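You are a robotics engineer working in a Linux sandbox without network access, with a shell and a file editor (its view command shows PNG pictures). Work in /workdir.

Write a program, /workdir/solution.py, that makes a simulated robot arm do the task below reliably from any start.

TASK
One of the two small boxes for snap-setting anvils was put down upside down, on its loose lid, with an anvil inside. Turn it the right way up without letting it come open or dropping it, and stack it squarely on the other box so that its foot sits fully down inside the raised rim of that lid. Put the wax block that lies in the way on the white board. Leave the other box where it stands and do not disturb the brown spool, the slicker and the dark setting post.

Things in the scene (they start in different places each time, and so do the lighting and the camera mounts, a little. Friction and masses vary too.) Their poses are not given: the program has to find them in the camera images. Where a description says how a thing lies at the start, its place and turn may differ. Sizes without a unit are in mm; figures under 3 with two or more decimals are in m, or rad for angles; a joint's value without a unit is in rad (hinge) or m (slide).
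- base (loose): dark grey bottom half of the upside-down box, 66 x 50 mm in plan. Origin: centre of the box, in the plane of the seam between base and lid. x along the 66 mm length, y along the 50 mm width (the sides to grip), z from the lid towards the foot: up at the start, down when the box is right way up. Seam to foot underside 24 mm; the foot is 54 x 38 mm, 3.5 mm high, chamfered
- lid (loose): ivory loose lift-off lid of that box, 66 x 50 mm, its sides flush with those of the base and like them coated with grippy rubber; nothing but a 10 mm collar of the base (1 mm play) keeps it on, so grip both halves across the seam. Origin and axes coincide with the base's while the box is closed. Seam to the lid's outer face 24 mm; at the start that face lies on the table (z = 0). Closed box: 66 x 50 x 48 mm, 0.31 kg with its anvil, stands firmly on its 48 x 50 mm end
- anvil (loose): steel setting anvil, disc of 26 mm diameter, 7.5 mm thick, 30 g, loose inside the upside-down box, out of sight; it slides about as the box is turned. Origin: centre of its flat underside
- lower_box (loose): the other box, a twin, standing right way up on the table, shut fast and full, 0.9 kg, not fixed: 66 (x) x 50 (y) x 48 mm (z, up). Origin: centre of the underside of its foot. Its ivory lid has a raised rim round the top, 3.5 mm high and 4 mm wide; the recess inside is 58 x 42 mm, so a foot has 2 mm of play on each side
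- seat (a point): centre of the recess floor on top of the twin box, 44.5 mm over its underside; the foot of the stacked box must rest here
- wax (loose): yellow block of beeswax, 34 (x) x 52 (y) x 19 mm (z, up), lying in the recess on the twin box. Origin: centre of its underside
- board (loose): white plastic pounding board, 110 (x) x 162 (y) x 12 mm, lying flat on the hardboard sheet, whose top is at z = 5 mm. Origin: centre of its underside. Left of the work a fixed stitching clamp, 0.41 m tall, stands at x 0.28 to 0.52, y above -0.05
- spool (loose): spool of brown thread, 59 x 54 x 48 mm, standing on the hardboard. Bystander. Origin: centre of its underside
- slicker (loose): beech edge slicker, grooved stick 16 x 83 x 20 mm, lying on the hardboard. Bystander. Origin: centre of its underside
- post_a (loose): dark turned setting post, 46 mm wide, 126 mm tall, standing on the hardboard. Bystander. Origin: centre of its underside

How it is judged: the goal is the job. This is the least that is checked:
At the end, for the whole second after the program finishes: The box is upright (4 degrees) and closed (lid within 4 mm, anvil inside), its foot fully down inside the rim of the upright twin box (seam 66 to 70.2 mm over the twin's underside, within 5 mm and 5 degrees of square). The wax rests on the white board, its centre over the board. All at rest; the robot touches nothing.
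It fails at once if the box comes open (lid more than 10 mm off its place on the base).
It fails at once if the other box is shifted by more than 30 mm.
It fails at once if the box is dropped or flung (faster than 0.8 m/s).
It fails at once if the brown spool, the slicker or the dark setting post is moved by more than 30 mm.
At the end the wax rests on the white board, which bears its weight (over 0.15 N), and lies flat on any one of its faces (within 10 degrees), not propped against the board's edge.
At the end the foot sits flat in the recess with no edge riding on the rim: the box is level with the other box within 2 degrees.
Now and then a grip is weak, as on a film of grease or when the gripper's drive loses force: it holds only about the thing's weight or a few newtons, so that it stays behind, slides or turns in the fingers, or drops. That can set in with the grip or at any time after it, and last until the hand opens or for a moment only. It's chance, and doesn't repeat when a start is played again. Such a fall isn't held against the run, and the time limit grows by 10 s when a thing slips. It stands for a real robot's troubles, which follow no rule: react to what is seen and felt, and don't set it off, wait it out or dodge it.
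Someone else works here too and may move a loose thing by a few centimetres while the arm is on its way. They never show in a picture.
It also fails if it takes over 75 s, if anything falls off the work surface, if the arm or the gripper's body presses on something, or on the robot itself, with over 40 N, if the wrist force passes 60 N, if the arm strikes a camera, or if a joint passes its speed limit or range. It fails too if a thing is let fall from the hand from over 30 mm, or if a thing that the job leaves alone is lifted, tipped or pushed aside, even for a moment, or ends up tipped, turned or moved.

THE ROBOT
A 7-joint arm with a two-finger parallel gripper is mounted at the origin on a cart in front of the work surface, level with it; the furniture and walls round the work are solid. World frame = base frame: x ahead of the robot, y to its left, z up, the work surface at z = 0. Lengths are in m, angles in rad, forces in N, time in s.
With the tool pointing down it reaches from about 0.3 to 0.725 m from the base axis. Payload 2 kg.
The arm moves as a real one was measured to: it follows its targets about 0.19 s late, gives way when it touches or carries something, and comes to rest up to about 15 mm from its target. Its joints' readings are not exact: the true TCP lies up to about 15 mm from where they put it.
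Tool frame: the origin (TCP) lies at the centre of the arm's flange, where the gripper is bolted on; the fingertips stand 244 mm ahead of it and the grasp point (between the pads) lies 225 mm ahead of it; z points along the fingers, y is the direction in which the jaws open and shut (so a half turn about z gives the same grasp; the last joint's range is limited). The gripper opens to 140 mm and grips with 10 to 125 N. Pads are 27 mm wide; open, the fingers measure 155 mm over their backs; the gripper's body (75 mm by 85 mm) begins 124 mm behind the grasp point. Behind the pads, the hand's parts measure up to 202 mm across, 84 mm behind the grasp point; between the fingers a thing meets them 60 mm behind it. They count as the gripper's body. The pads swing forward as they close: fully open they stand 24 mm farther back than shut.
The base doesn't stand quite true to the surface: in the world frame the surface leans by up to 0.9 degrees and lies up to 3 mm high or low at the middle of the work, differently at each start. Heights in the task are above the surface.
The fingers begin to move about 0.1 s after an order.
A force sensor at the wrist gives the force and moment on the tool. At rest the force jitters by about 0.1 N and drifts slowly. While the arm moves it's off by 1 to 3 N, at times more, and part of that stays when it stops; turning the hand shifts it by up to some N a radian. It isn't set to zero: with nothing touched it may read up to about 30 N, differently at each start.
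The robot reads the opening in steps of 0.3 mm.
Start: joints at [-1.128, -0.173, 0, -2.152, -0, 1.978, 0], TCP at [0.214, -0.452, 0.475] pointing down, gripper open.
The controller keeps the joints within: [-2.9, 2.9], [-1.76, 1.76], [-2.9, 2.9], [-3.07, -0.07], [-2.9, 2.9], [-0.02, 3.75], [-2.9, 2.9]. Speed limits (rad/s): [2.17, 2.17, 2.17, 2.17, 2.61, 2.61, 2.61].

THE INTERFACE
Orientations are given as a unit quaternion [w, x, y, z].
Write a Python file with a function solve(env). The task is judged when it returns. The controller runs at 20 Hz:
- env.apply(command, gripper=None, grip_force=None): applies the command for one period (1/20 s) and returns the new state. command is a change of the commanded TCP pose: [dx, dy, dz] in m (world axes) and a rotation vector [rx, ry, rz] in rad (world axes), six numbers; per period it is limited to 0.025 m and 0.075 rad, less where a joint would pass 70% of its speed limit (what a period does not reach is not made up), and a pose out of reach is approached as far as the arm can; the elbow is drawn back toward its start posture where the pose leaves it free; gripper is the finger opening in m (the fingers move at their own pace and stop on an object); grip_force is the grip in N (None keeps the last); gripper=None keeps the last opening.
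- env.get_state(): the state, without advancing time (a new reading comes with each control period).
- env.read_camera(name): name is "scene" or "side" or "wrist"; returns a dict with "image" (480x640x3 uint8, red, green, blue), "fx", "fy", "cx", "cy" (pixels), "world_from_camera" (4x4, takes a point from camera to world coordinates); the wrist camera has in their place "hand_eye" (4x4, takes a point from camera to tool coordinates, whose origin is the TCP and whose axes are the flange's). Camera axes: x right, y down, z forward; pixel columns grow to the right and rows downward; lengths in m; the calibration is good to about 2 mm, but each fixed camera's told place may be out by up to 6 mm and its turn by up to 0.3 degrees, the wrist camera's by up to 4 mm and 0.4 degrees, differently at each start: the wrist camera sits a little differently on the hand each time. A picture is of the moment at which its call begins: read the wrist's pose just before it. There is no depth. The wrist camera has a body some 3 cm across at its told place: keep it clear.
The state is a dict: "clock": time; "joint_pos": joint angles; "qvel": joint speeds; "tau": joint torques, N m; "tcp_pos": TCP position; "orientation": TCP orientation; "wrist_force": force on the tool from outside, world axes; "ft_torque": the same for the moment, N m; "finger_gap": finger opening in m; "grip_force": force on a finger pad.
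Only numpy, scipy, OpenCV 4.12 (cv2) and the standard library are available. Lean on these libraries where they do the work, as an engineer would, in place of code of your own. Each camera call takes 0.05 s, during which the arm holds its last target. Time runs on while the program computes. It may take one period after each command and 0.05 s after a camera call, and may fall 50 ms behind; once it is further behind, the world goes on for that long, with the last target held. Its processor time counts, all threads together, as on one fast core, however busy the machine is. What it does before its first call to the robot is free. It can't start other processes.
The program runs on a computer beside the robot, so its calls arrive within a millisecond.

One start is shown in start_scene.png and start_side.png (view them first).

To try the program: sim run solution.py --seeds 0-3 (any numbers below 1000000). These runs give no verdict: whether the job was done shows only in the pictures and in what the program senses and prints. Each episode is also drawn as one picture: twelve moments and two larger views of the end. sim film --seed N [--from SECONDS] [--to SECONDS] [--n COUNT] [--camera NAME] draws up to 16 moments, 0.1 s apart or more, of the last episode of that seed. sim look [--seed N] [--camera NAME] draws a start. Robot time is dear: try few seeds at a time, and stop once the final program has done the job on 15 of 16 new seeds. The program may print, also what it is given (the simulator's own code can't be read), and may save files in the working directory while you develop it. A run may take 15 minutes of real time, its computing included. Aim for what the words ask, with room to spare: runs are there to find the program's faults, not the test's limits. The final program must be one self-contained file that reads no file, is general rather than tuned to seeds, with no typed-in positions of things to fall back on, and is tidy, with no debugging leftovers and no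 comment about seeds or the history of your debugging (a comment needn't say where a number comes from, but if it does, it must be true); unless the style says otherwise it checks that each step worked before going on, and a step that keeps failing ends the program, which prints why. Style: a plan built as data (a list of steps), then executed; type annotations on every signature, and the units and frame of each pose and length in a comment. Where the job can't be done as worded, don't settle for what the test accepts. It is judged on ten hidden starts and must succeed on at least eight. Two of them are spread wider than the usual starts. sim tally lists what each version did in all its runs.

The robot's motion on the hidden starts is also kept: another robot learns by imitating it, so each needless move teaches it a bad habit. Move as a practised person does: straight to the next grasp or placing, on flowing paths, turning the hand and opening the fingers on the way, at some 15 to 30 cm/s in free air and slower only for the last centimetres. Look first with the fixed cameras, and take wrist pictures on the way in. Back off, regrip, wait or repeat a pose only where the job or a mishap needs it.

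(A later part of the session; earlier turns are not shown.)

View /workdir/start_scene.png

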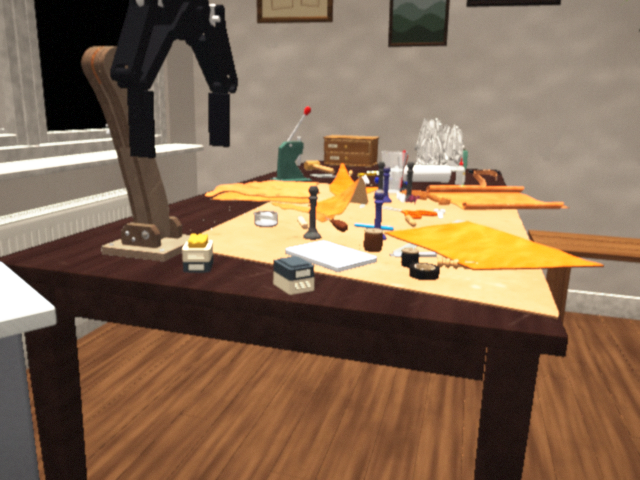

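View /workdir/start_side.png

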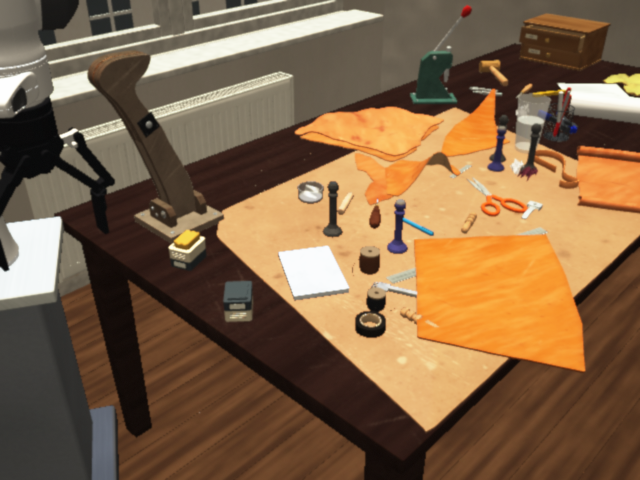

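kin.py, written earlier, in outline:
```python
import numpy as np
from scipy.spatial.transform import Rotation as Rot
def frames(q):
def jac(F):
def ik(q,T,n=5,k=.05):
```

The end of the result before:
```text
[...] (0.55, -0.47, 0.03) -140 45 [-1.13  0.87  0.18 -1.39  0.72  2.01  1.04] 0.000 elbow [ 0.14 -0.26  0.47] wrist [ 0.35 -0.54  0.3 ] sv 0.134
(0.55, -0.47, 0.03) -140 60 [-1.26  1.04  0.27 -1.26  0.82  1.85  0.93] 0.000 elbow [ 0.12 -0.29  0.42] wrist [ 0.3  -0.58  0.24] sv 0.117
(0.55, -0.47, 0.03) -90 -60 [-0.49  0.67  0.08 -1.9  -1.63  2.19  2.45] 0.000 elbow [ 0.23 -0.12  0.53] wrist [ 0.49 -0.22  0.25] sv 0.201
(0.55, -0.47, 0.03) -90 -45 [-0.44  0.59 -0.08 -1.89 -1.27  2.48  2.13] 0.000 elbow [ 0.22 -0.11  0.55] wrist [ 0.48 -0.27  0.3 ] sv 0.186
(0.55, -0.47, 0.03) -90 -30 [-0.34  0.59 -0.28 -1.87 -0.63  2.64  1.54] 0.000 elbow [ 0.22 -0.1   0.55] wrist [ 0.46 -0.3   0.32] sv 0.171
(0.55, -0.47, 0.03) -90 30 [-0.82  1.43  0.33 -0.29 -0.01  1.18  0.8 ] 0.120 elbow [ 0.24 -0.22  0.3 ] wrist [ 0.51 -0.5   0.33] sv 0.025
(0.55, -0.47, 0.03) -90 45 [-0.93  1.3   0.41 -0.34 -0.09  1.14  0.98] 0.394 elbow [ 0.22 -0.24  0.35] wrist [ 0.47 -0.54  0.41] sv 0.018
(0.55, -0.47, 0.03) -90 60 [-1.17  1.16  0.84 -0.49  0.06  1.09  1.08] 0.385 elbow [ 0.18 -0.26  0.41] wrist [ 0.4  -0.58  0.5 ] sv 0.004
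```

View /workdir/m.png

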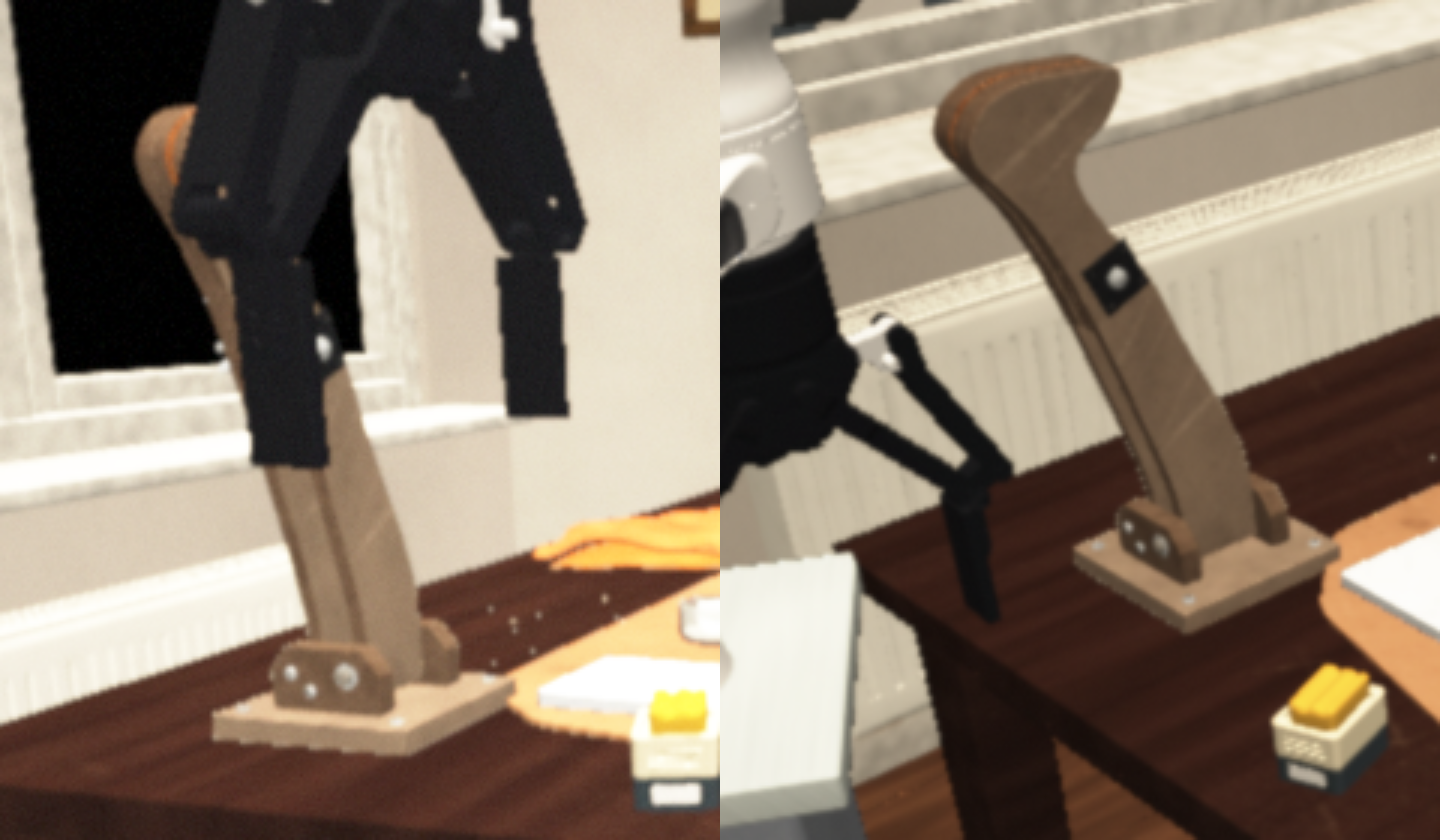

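```bash
cd /workdir; cat > p1.py <<'E'
import numpy as np, cv2, pickle
from scipy.spatial.transform import Rotation as Rot
def solve(env):
    log=[];pics=[]
    s=env.get_state()
    def Rm(az,t): return Rot.from_euler('ZY',np.radians([az,t])).as_matrix()@np.diag([1,-1,-1.])
    R=Rot.from_quat(s['orientation'],scalar_first=True).as_matrix();p=s['tcp_pos'].copy()
    cur=np.r_[p+.225*R[:,2],-64.6,0]
    def pic(n='wrist'):
        s=env.get_state();c=env.read_camera(n);c['s']=s;c['name']=n;pics.append(c)
    def go(tg,T,hold=12,g=None,every=0):
        nonlocal cur,R,p
        tg=np.array(tg,float);n=int(T*20)
        for i in range(1,n+hold+1):
            u=min(i/n,1);u=u*u*(3-2*u);c=cur+(tg-cur)*u
            R2=Rm(*c[3:]);p2=c[:3]-.225*R2[:,2]
            s=env.apply(np.r_[p2-p,Rot.from_matrix(R2@R.T).as_rotvec()],gripper=g);R,p=R2,p2
            log.append(dict(s,cp=p,cR=R))
            if every and i%every==0 and i<=n: pic()
        cur=tg;pic()
    pic('scene');pic('side');pic()
    go([.47,-.245,.16,-118,0],2,g=.075,every=6)
    go([.47,-.245,.105,-118,0],.8,g=.06)
    go([.47,-.245,.115,-118,45],1.2,g=.05);pic('scene');pic('side')
    go([.48,-.28,.115,-118,-30],2.2,g=.034)
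    go([.53,-.445,.11,-100,-45],1.5,g=.07,every=6)
    go([.53,-.445,.085,-100,-45],.6,g=.0);pic('scene');pic('side')
    go([.53,-.445,.09,-130,45],2.6,g=.07,every=8)
    pickle.dump((log,pics),open('d/p1.pkl','wb'))
E
sim run p1.py --seeds 1; cat > a1.py <<'E'
import pickle,numpy as np,cv2
from kin import *
np.set_printoptions(precision=2,suppress=True,linewidth=170)
log,pics=pickle.load(open('d/p1.pkl','rb'))
q=Q0
for i,s in enumerate(log):
    R=Rot.from_quat(s['orientation'],scalar_first=True).as_matrix()
    T=np.eye(4);T[:3,:3]=s['cR'];T[:3,3]=s['cp'];q,_=ik(q,T,1)
    if i%4==3: print('%.2f'%s['clock'],(s['tcp_pos']+.225*R[:,2]-s['cp']-.225*s['cR'][:,2])*1e3,np.degrees(Rot.from_matrix(R@s['cR'].T).as_rotvec()),'%.4f'%s['finger_gap'],s['wrist_force'],s['joint_pos'],q[:3],'%.1f'%(1e3*np.linalg.norm(frames(s['joint_pos'])[-1][:3,3]-s['tcp_pos'])))
W=[p['image'][...,::-1] for p in pics if p['name']=='wrist'];print(len(W),[round(p['s']['clock'],2) for p in pics if p['name']=='wrist'])
S=[W[i] for i in (3,7,8,9,10,13,16,17,-1)]
cv2.imwrite('m.png',np.vstack([np.hstack(S[i:i+3]) for i in (0,3,6)]))
E
python3 a1.py
```

View /workdir/m.png

```text
seed 1: ran (17.95 s)
  peaks (forces smoothed over 0.04 s; joint_speed as a share of its limit): {'wrist_N': 1.11, 'joint_speed': 0.44}
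seed 1 drawn, picture: /workdir/pics/film_9_1.png
1 run
0.35 [-6.87 -5.67  2.54] [-0.1  -0.04  1.51] 0.1176 [  1.77 -13.33  -5.89] [-1.13 -0.17  0.   -2.15  0.    1.98 -0.  ] [-1.12 -0.18  0.01] 0.0
0.60 [-16.85 -14.82   7.38] [0.05 0.25 3.93] 0.0749 [  2.05 -13.14  -6.03] [-1.12 -0.17  0.02 -2.16 -0.    1.98  0.05] [-1.11 -0.19  0.04] 0.0
0.80 [-28.73 -23.74  11.  ] [0.48 0.78 6.4 ] 0.0749 [  1.   -14.47  -5.69] [-1.11 -0.17  0.05 -2.17  0.    1.98  0.16] [-1.09 -0.2   0.09] 0.0
1.05 [-30.12 -26.56  10.76] [0.55 1.1  7.63] 0.0749 [  0.27 -14.17  -4.66] [-1.08 -0.17  0.1  -2.2   0.01  2.01  0.34] [-1.06 -0.19  0.16] 0.0
1.30 [-28.23 -24.08  10.92] [0.34 1.09 7.54] 0.0749 [  1.56 -13.    -4.35] [-1.03 -0.17  0.16 -2.23  0.02  2.05  0.58] [-1.03 -0.18  0.22] 0.0
1.50 [-36.6  -28.33  15.56] [0.02 0.98 8.69] 0.0749 [  0.79 -13.97  -6.22] [-1.   -0.17  0.21 -2.25  0.03  2.08  0.77] [-1.   -0.15  0.29] 0.0
1.75 [-32.49 -22.42  14.21] [-0.21  0.93  7.87] 0.0749 [  0.35 -13.16  -6.65] [-0.95 -0.14  0.26 -2.26  0.03  2.11  1.02] [-0.96 -0.1   0.35] 0.0
2.00 [-26.78 -12.83   8.37] [-0.07  0.64  5.91] 0.0749 [  1.34 -12.51  -7.02] [-0.89 -0.1   0.3  -2.26  0.03  2.15  1.25] [-0.93 -0.05  0.38] 0.0
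2.20 [-25.03  -8.78   7.08] [0.3  0.39 4.91] 0.0749 [  1.71 -12.47  -7.6 ] [-0.86 -0.07  0.32 -2.24  0.03  2.17  1.39] [-0.9  -0.02  0.4 ] 0.0
2.45 [-11.96   2.73   2.91] [0.82 0.19 2.23] 0.0749 [  0.57 -13.94  -5.97] [-0.81 -0.03  0.32 -2.22  0.03  2.18  1.51] [-0.87 -0.    0.39] 0.0
2.65 [-5.75  7.34  0.45] [0.97 0.25 0.97] 0.0749 [  0.72 -12.9   -5.91] [-0.79 -0.02  0.31 -2.21  0.02  2.18  1.55] [-0.86 -0.    0.38] 0.0
2.85 [-5.27  6.33  0.35] [1.   0.22 0.67] 0.0749 [  0.5  -13.4   -6.12] [-0.78 -0.01  0.29 -2.21  0.02  2.18  1.55] [-0.85 -0.    0.37] 0.0
3.05 [-5.43  5.65  0.54] [1.01 0.19 0.59] 0.0749 [  0.08 -13.48  -6.2 ] [-0.76 -0.01  0.27 -2.21  0.02  2.18  1.55] [-0.84 -0.    0.36] 0.0
3.30 [-5.19  5.97  8.93] [1.01 0.19 0.6 ] 0.0600 [ -0.24 -13.47  -5.96] [-0.74 -0.01  0.25 -2.21  0.02  2.18  1.55] [-0.83  0.01  0.36] 0.0
3.50 [-2.59  4.66 21.93] [0.95 0.05 0.58] 0.0600 [  0.15 -13.17  -5.99] [-0.72  0.    0.24 -2.21  0.02  2.2   1.56] [-0.83  0.04  0.35] 0.0
3.70 [-0.64  3.57 22.4 ] [ 0.99 -0.01  0.56] 0.0600 [  0.21 -14.    -7.23] [-0.7   0.03  0.22 -2.22  0.01  2.24  1.56] [-0.81  0.07  0.33] 0.0
3.90 [-0.98  3.86 10.3 ] [1.16 0.18 0.55] 0.0600 [ -0.56 -13.36  -6.75] [-0.69  0.06  0.21 -2.24  0.    2.29  1.57] [-0.8   0.08  0.32] 0.0
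4.10 [-1.21  4.27  0.88] [1.32 0.38 0.56] 0.0600 [  0.09 -13.21  -7.02] [-0.67  0.08  0.19 -2.24  0.    2.31  1.57] [-0.78  0.08  0.31] 0.0
4.30 [-1.02  4.13  0.54] [1.26 0.38 0.58] 0.0600 [  0.13 -13.26  -6.37] [-0.66  0.08  0.18 -2.24  0.    2.31  1.57] [-0.77  0.08  0.3 ] 0.0
4.50 [-1.03  4.01  0.47] [1.21 0.4  0.59] 0.0600 [  0.33 -13.24  -6.06] [-0.65  0.08  0.17 -2.24  0.    2.31  1.57] [-0.77  0.08  0.29] 0.0
4.75 [-1.43  3.22 -0.34] [-1.79  1.98  0.54] 0.0499 [  0.8 -12.7  -6. ] [-0.64  0.08  0.16 -2.24  0.    2.31  1.57] [-0.78  0.08  0.28] 0.0
4.95 [-0.43  3.95 -1.8 ] [-6.54  4.37  0.03] 0.0499 [  0.13 -13.64  -6.53] [-0.64  0.08  0.13 -2.24  0.08  2.31  1.5 ] [-0.83  0.09  0.26] 0.0
5.15 [-0.25  2.04 -2.45] [-9.56  5.13 -0.34] 0.0499 [  0.83 -13.81  -5.59] [-0.68  0.09  0.1  -2.24  0.26  2.29  1.32] [-0.9   0.14  0.23] 0.0
5.35 [-8.6   1.51 -2.97] [-9.87  5.83 -0.48] 0.0499 [ -0.5  -15.41  -6.65] [-0.75  0.11  0.07 -2.22  0.46  2.2   1.1 ] [-0.96  0.21  0.2 ] 0.0
5.55 [-11.19   1.81  -1.75] [-8.04  5.08 -0.43] 0.0499 [  0.75 -14.55  -6.79] [-0.83  0.18  0.06 -2.16  0.61  2.07  0.93] [-1.01  0.28  0.19] 0.0
5.75 [-10.18   0.9   -2.9 ] [-4.16  2.99 -0.41] 0.0499 [ -0.05 -13.03  -8.28] [-0.89  0.25  0.05 -2.11  0.7   1.97  0.83] [-1.03  0.31  0.18] 0.0
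5.95 [-8.3  -2.15 -6.62] [-1.5   1.52 -0.46] 0.0499 [ -1.02 -14.13  -8.83] [-0.91  0.29  0.05 -2.08  0.73  1.94  0.79] [-1.03  0.31  0.18] 0.0
6.15 [-4.62 -0.92 -6.3 ] [-1.31  1.22 -0.19] 0.0499 [  0.17 -13.68  -8.08] [-0.92  0.3   0.06 -2.07  0.73  1.93  0.79] [-1.03  0.31  0.17] 0.0
6.35 [-2.65  0.37 -5.12] [-1.31  1.03  0.01] 0.0499 [ -0.37 -13.85  -8.35] [-0.92  0.3   0.07 -2.07  0.73  1.93  0.79] [-1.02  0.31  0.17] 0.0
6.70 [-2.84  0.74 -4.59] [ 0.31  0.1  -0.08] 0.0341 [ -0.54 -14.33  -7.88] [-0.93  0.3   0.08 -2.07  0.73  1.93  0.79] [-1.01  0.3   0.17] 0.0
6.90 [-0.74  4.75 -3.35] [ 4.31 -2.26  0.26] 0.0341 [ -0.11 -13.6   -8.74] [-0.93  0.3   0.09 -2.06  0.73  1.94  0.79] [-0.98  0.26  0.17] 0.0
7.10 [ 2.24  1.87 -3.73] [ 7.15 -3.87  0.44] 0.0341 [ -0.83 -14.06  -7.71] [-0.92  0.28  0.1  -2.07  0.68  1.98  0.84] [-0.92  0.2   0.17] 0.0
7.30 [ 6.09  1.05 -3.33] [ 8.63 -4.48  0.61] 0.0341 [ -0.21 -15.49  -8.1 ] [-0.87  0.24  0.11 -2.08  0.59  2.07  0.94] [-0.86  0.15  0.18] 0.0
7.50 [ 7.08  3.57 -2.75] [ 9.45 -4.55  0.78] 0.0341 [  0.09 -14.38  -5.74] [-0.8   0.19  0.12 -2.12  0.45  2.16  1.09] [-0.8   0.12  0.19] 0.0
7.70 [ 5.31  5.81 -2.21] [ 9.77 -4.23  0.81] 0.0341 [  0.05 -14.49  -5.85] [-0.73  0.15  0.13 -2.15  0.26  2.23  1.28] [-0.73  0.1   0.21] 0.0
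7.90 [ 2.28  7.52 -1.87] [ 9.56 -3.58  0.72] 0.0341 [  0.12 -13.59  -5.6 ] [-0.65  0.13  0.13 -2.16  0.04  2.26  1.5 ] [-0.67  0.12  0.22] 0.0
8.10 [ 2.01  7.88 -0.45] [ 8.42 -3.58  0.69] 0.0341 [ -0.38 -12.9   -4.95] [-0.58  0.13  0.13 -2.16 -0.18  2.26  1.72] [-0.6   0.15  0.22] 0.0
8.30 [ 0.77 10.71 -0.42] [ 7.06 -3.67  0.98] 0.0341 [ -0.21 -11.86  -4.45] [-0.51  0.14  0.13 -2.16 -0.37  2.23  1.9 ] [-0.54  0.19  0.22] 0.0
8.50 [-2.57 12.17 -1.76] [ 5.41 -2.62  1.  ] 0.0341 [  1.06 -12.36  -5.6 ] [-0.45  0.17  0.13 -2.14 -0.5   2.18  2.03] [-0.5   0.22  0.22] 0.0
8.70 [-1.81  9.93 -2.62] [ 3.08 -1.38  0.93] 0.0341 [  0.92 -12.44  -5.94] [-0.4   0.2   0.11 -2.11 -0.57  2.13  2.11] [-0.48  0.23  0.21] 0.0
8.90 [ 0.06  7.73 -4.  ] [ 1.69 -0.7   0.87] 0.0341 [  0.65 -12.52  -5.54] [-0.37  0.21  0.1  -2.1  -0.6   2.12  2.13] [-0.47  0.23  0.2 ] 0.0
9.10 [ 0.25  5.08 -3.57] [ 1.44 -0.67  0.72] 0.0341 [  0.83 -12.97  -5.35] [-0.36  0.22  0.08 -2.09 -0.6   2.12  2.13] [-0.47  0.23  0.2 ] 0.0
9.30 [ 0.13  3.92 -3.01] [ 1.27 -0.65  0.67] 0.0341 [  1.02 -12.43  -5.02] [-0.35  0.22  0.07 -2.09 -0.6   2.12  2.13] [-0.46  0.23  0.19] 0.0
9.55 [-2.33 11.49 -2.45] [ 1.76 -0.92 -0.18] 0.0562 [  1.   -11.92  -4.96] [-0.33  0.22  0.05 -2.09 -0.6   2.12  2.13] [-0.46  0.24  0.18] 0.0
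9.80 [-7.54 21.17 -0.33] [ 2.21 -1.36 -1.92] 0.0702 [  0.56 -13.1   -3.73] [-0.32  0.23  0.03 -2.08 -0.62  2.12  2.13] [-0.46  0.27  0.16] 0.0
10.00 [-14.19  31.63   1.66] [ 2.8  -1.36 -3.59] 0.0702 [  1.8  -11.44  -5.41] [-0.32  0.25  0.01 -2.06 -0.67  2.12  2.12] [-0.45  0.31  0.14] 0.0
10.25 [-17.47  32.6    2.6 ] [ 2.9  -0.92 -4.23] 0.0702 [  1.5  -12.07  -3.97] [-0.31  0.29 -0.02 -2.03 -0.74  2.13  2.09] [-0.45  0.35  0.1 ] 0.0
10.50 [-16.19  27.61   1.91] [ 2.6  -0.76 -3.81] 0.0702 [  2.21 -12.68  -5.7 ] [-0.31  0.34 -0.06 -2.   -0.83  2.18  2.07] [-0.45  0.39  0.06] 0.0
10.70 [-15.95  27.97   1.46] [ 2.65 -0.65 -3.79] 0.0702 [  1.01 -12.48  -4.24] [-0.31  0.37 -0.09 -1.97 -0.89  2.21  2.05] [-0.45  0.42  0.03] 0.0
10.95 [-13.1   16.75   0.22] [ 1.78 -0.31 -2.75] 0.0702 [  1.75 -11.23  -4.1 ] [-0.31  0.4  -0.12 -1.95 -0.95  2.25  2.04] [-0.44  0.43  0.01] 0.0
11.20 [-9.27  5.58 -0.61] [ 0.78 -0.03 -1.57] 0.0702 [  1.19 -12.2   -4.73] [-0.31  0.42 -0.14 -1.93 -0.99  2.28  2.04] [-0.44  0.44 -0.  ] 0.0
11.40 [-7.97  4.63 -0.44] [ 0.57  0.08 -1.36] 0.0702 [  1.69 -12.16  -5.37] [-0.3   0.43 -0.15 -1.93 -0.99  2.28  2.04] [-0.43  0.44 -0.01] 0.0
11.60 [-7.12  4.88  0.42] [ 0.41  0.1  -1.23] 0.0702 [  1.28 -11.86  -5.12] [-0.29  0.43 -0.16 -1.93 -0.99  2.28  2.04] [-0.43  0.44 -0.01] 0.0
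11.85 [-6.87  4.18  2.89] [ 0.27  0.11 -1.14] 0.0702 [  1.22 -12.31  -4.93] [-0.29  0.43 -0.17 -1.93 -0.99  2.28  2.04] [-0.42  0.44 -0.01] 0.0
12.05 [-6.54  4.   11.49] [ 0.29  0.15 -1.  ] 0.0228 [  1.87 -12.37  -4.79] [-0.28  0.43 -0.17 -1.93 -0.99  2.29  2.04] [-0.42  0.46 -0.02] 0.0
12.25 [-6.9   4.48 12.11] [ 0.61  0.55 -0.62] 0.0000 [  1.21 -11.29  -4.71] [-0.27  0.45 -0.18 -1.93 -0.99  2.3   2.04] [-0.41  0.48 -0.03] 0.0
12.45 [-8.21  4.99  2.24] [ 0.93  1.02 -0.38] 0.0000 [  1.4  -11.93  -4.86] [-0.27  0.47 -0.19 -1.93 -0.99  2.31  2.04] [-0.41  0.48 -0.04] 0.0
12.65 [-7.95  4.5  -0.51] [ 0.86  1.16 -0.33] 0.0000 [  1.36 -11.49  -4.41] [-0.26  0.48 -0.2  -1.93 -0.99  2.32  2.04] [-0.4   0.48 -0.04] 0.0
12.85 [-7.01  3.86  0.86] [ 0.7   1.09 -0.27] 0.0000 [  1.45 -11.53  -4.71] [-0.26  0.48 -0.2  -1.93 -0.99  2.32  2.04] [-0.4   0.48 -0.05] 0.0
13.20 [-6.61  3.34  1.74] [ 0.16  1.14 -0.07] 0.0000 [  1.16 -12.06  -4.76] [-0.25  0.48 -0.21 -1.93 -0.99  2.32  2.04] [-0.4   0.48 -0.05] 0.0
13.40 [-5.93  2.6   2.09] [-2.65  1.44  0.83] 0.0474 [  1.3  -12.05  -4.97] [-0.25  0.48 -0.21 -1.92 -0.99  2.32  2.04] [-0.43  0.48 -0.04] 0.0
13.65 [-5.35  2.12  1.68] [-5.05  1.63  0.98] 0.0702 [  2.1  -12.05  -5.44] [-0.27  0.48 -0.21 -1.9  -0.9   2.33  1.98] [-0.47  0.47 -0.02] 0.0
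13.85 [-5.97  1.29 -0.17] [-7.48  2.56  1.64] 0.0702 [  1.76 -11.31  -6.57] [-0.31  0.48 -0.19 -1.87 -0.78  2.33  1.89] [-0.53  0.48  0.  ] 0.0
14.10 [-3.16 -1.79 -0.04] [-7.46  2.25  2.01] 0.0702 [  1.11 -12.9   -4.45] [-0.41  0.48 -0.14 -1.82 -0.58  2.33  1.72] [-0.6   0.49  0.03] 0.0
14.30 [-3.94 -1.43  0.72] [-9.59  2.99  2.7 ] 0.0702 [  1.07 -12.68  -5.46] [-0.5   0.48 -0.1  -1.78 -0.41  2.31  1.59] [-0.68  0.52  0.06] 0.0
14.55 [-7.72 -2.51  3.87] [-8.65  3.44  2.21] 0.0702 [  0.12 -13.45  -5.37] [-0.62  0.5  -0.03 -1.69 -0.18  2.23  1.43] [-0.77  0.56  0.08] 0.0
14.75 [-8.75 -0.45  2.08] [-9.89  4.96  2.63] 0.0702 [  1.28 -13.4   -6.59] [-0.71  0.53  0.01 -1.63 -0.02  2.16  1.33] [-0.85  0.6   0.1 ] 0.0
15.00 [-10.62  -1.56  -0.17] [-7.94  4.94  1.97] 0.0702 [  0.46 -15.68  -5.36] [-0.84  0.58  0.07 -1.54  0.16  2.06  1.23] [-0.93  0.65  0.12] 0.0
15.20 [-9.71 -0.43 -1.86] [-8.23  5.87  2.19] 0.0702 [ -0.1  -14.44  -8.05] [-0.92  0.63  0.1  -1.49  0.28  2.    1.17] [-1.01  0.7   0.14] 0.0
15.45 [-9.73 -0.63 -4.16] [-5.87  4.94  1.39] 0.0702 [ -1.26 -14.79  -7.2 ] [-1.02  0.69  0.15 -1.44  0.41  1.94  1.11] [-1.07  0.75  0.16] 0.0
15.65 [-8.21 -0.28 -5.06] [-5.26  4.82  1.21] 0.0702 [ -0.96 -13.77  -7.99] [-1.08  0.72  0.18 -1.42  0.48  1.9   1.08] [-1.11  0.78  0.17] 0.0
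15.90 [-7.1  -0.09 -6.16] [-2.93  3.17  0.3 ] 0.0702 [ -0.94 -14.07  -8.95] [-1.14  0.76  0.21 -1.4   0.55  1.88  1.05] [-1.13  0.79  0.18] 0.0
16.10 [-5.91 -0.41 -6.3 ] [-1.6   2.04 -0.29] 0.0702 [ -1.08 -14.43  -8.08] [-1.17  0.78  0.23 -1.39  0.57  1.87  1.04] [-1.14  0.8   0.18] 0.0
16.30 [-3.93  0.14 -5.39] [-1.28  1.61 -0.36] 0.0702 [ -0.58 -13.23  -7.86] [-1.17  0.78  0.24 -1.39  0.57  1.87  1.04] [-1.13  0.8   0.18] 0.0
16.50 [-2.2   1.11 -4.  ] [-1.23  1.4  -0.27] 0.0702 [ -0.55 -13.93  -7.94] [-1.17  0.78  0.25 -1.39  0.57  1.87  1.04] [-1.13  0.8   0.17] 0.0
25 [0.1, 0.45, 0.8, 1.15, 1.5, 1.85, 2.2, 3.05, 4.5, 6.35, 9.3, 9.65, 10.0, 10.35, 10.7, 11.05, 11.7, 12.95, 13.5, 13.95, 14.4, 14.85, 15.3, 15.75, 16.6]
```

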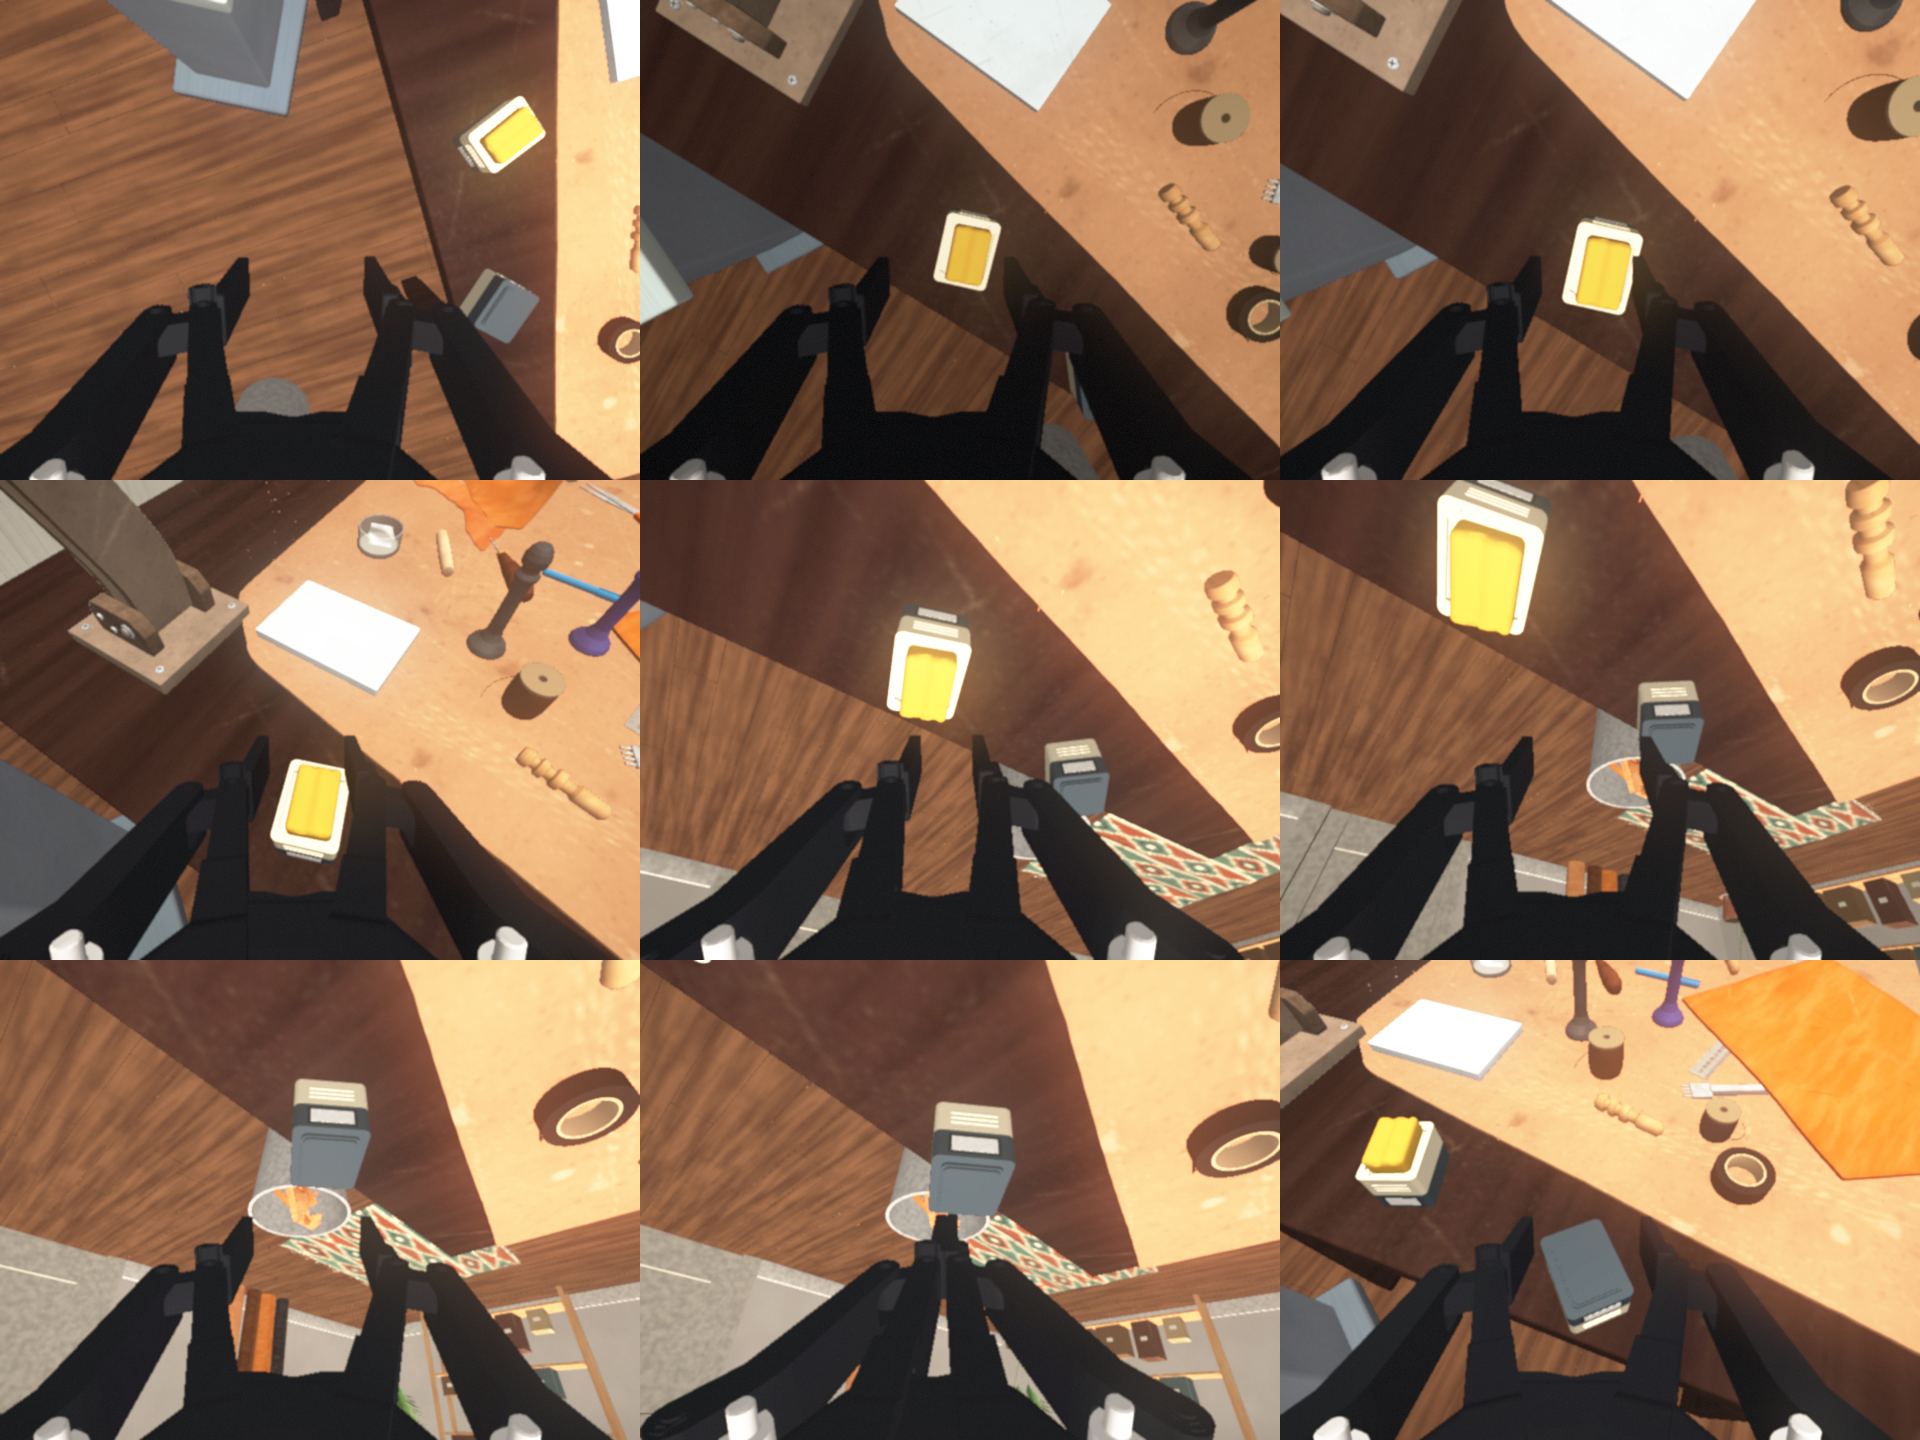

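```bash
cd /workdir; cat > a2.py <<'E'
import pickle,numpy as np,cv2
from kin import *
np.set_printoptions(precision=3,suppress=True,linewidth=170)
log,pics=pickle.load(open('d/p1.pkl','rb'))
W=[p['image'][...,::-1] for p in pics if p['name']=='wrist']
def z(i,x,y,g=1): return cv2.resize((255*(W[i][y:y+160,x:x+160]/255)**g).astype('u1'),None,fx=4,fy=4,interpolation=cv2.INTER_CUBIC)
S=[z(13,140,0),z(17,250,120),z(-1,230,230),z(10,210,110),z(9,230,240,.5),z(8,240,190,.5)]
cv2.imwrite('m.png',np.vstack([np.hstack(S[i:i+3]) for i in (0,3)]))
# nullspace
for name,w in dict(all=[1]*7,no1=[0,1,1,1,1,1,1],no17=[0,1,1,1,1,1,0],no7=[1,1,1,1,1,1,0]).items():
  for k in (.02,.05,.1,.2):
    q=Q0.copy();E=[]
    for i,s in enumerate(log[:-4]):
        T=np.eye(4);T[:3,:3]=s['cR'];T[:3,3]=s['cp']
        J=jac(frames(q));q=q+k*(np.eye(7)-np.linalg.pinv(J)@J)@((Q0-q)*w);q,_=ik(q,T,2,0);E.append(q-log[i+3]['joint_pos'])
    print(name,k,np.sqrt(np.mean(np.square(E),0)))
# lag
t=np.array([s['clock'] for s in log]);tt=np.arange(t[0],t[-1],.05)
idx=np.searchsorted(t,tt+.01)-1
C=np.array([s['cp'] for s in log])[idx];P=np.array([s['tcp_pos'] for s in log]);k=np.round((t-t[0])/.05).astype(int);P=P[k<len(C)];k=k[k<len(C)]
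for d in (0,1,2,3):
  for a in (.2,.25,.3,.4,.5,.7,1):
    y=C[0].copy();Y=[]
    for i in range(len(C)): y=y+a*(C[max(i-d,0)]-y);Y.append(y)
    print(d,a,'%.2f'%(1e3*np.sqrt(np.mean((np.array(Y)[k]-P)**2))),end=' | ')
  print()
def tri(pa,pb,o):
    A=[];b=[]
    for n,(u,v) in (('scene',pa),('side',pb)):
        c=o[n];T=c['world_from_camera'];d=T[:3,:3]@[(u-c['cx'])/c['fx'],(v-c['cy'])/c['fy'],1];d/=np.linalg.norm(d);M=np.eye(3)-np.outer(d,d);A.append(M);b.append(M@T[:3,3])
    return np.linalg.lstsq(np.vstack(A),np.hstack(b),rcond=None)[0]
o=pickle.load(open('d/st1.pkl','rb'))
print(tri((127.7,135),(152.3,112.3),o),tri((66,68),(92,62),o),tri((156,271),(175,230),o))
E
python3 a2.py
```

View /workdir/m.png

```text
all 0.02 [0.142 0.024 0.151 0.028 0.058 0.032 0.038]
all 0.05 [0.108 0.022 0.114 0.028 0.052 0.03  0.036]
all 0.1 [0.094 0.022 0.1   0.028 0.052 0.03  0.037]
all 0.2 [0.087 0.021 0.092 0.028 0.052 0.029 0.037]
no1 0.02 [0.089 0.025 0.105 0.027 0.071 0.042 0.047]
no1 0.05 [0.224 0.051 0.257 0.029 0.158 0.078 0.092]
no1 0.1 [0.341 0.113 0.384 0.033 0.293 0.111 0.175]
no1 0.2 [0.412 0.17  0.458 0.035 0.406 0.128 0.247]
no17 0.02 [0.054 0.022 0.055 0.027 0.031 0.023 0.031]
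no17 0.05 [0.039 0.022 0.041 0.026 0.029 0.027 0.032]
no17 0.1 [0.087 0.023 0.091 0.026 0.033 0.03  0.034]
no17 0.2 [0.12  0.024 0.124 0.025 0.034 0.03  0.034]
no7 0.02 [0.207 0.031 0.229 0.029 0.095 0.047 0.052]
no7 0.05 [0.19  0.027 0.207 0.029 0.085 0.045 0.047]
no7 0.1 [0.182 0.026 0.198 0.029 0.08  0.044 0.046]
no7 0.2 [0.178 0.025 0.193 0.029 0.078 0.044 0.045]
0 0.2 3.98 | 0 0.25 4.86 | 0 0.3 6.29 | 0 0.4 8.52 | 0 0.5 9.98 | 0 0.7 11.73 | 0 1 13.10 | 
1 0.2 4.80 | 1 0.25 3.60 | 1 0.3 4.03 | 1 0.4 5.70 | 1 0.5 7.00 | 1 0.7 8.61 | 1 1 9.86 | 
2 0.2 7.00 | 2 0.25 4.66 | 2 0.3 3.60 | 2 0.4 3.68 | 2 0.5 4.52 | 2 0.7 5.87 | 2 1 7.03 | 
3 0.2 9.67 | 3 0.25 7.03 | 3 0.3 5.37 | 3 0.4 3.72 | 3 0.5 3.33 | 3 0.7 3.75 | 3 1 4.54 | 
[ 0.387 -0.005  0.267] [ 0.288 -0.007  0.383] [ 0.395 -0.052  0.005]
```

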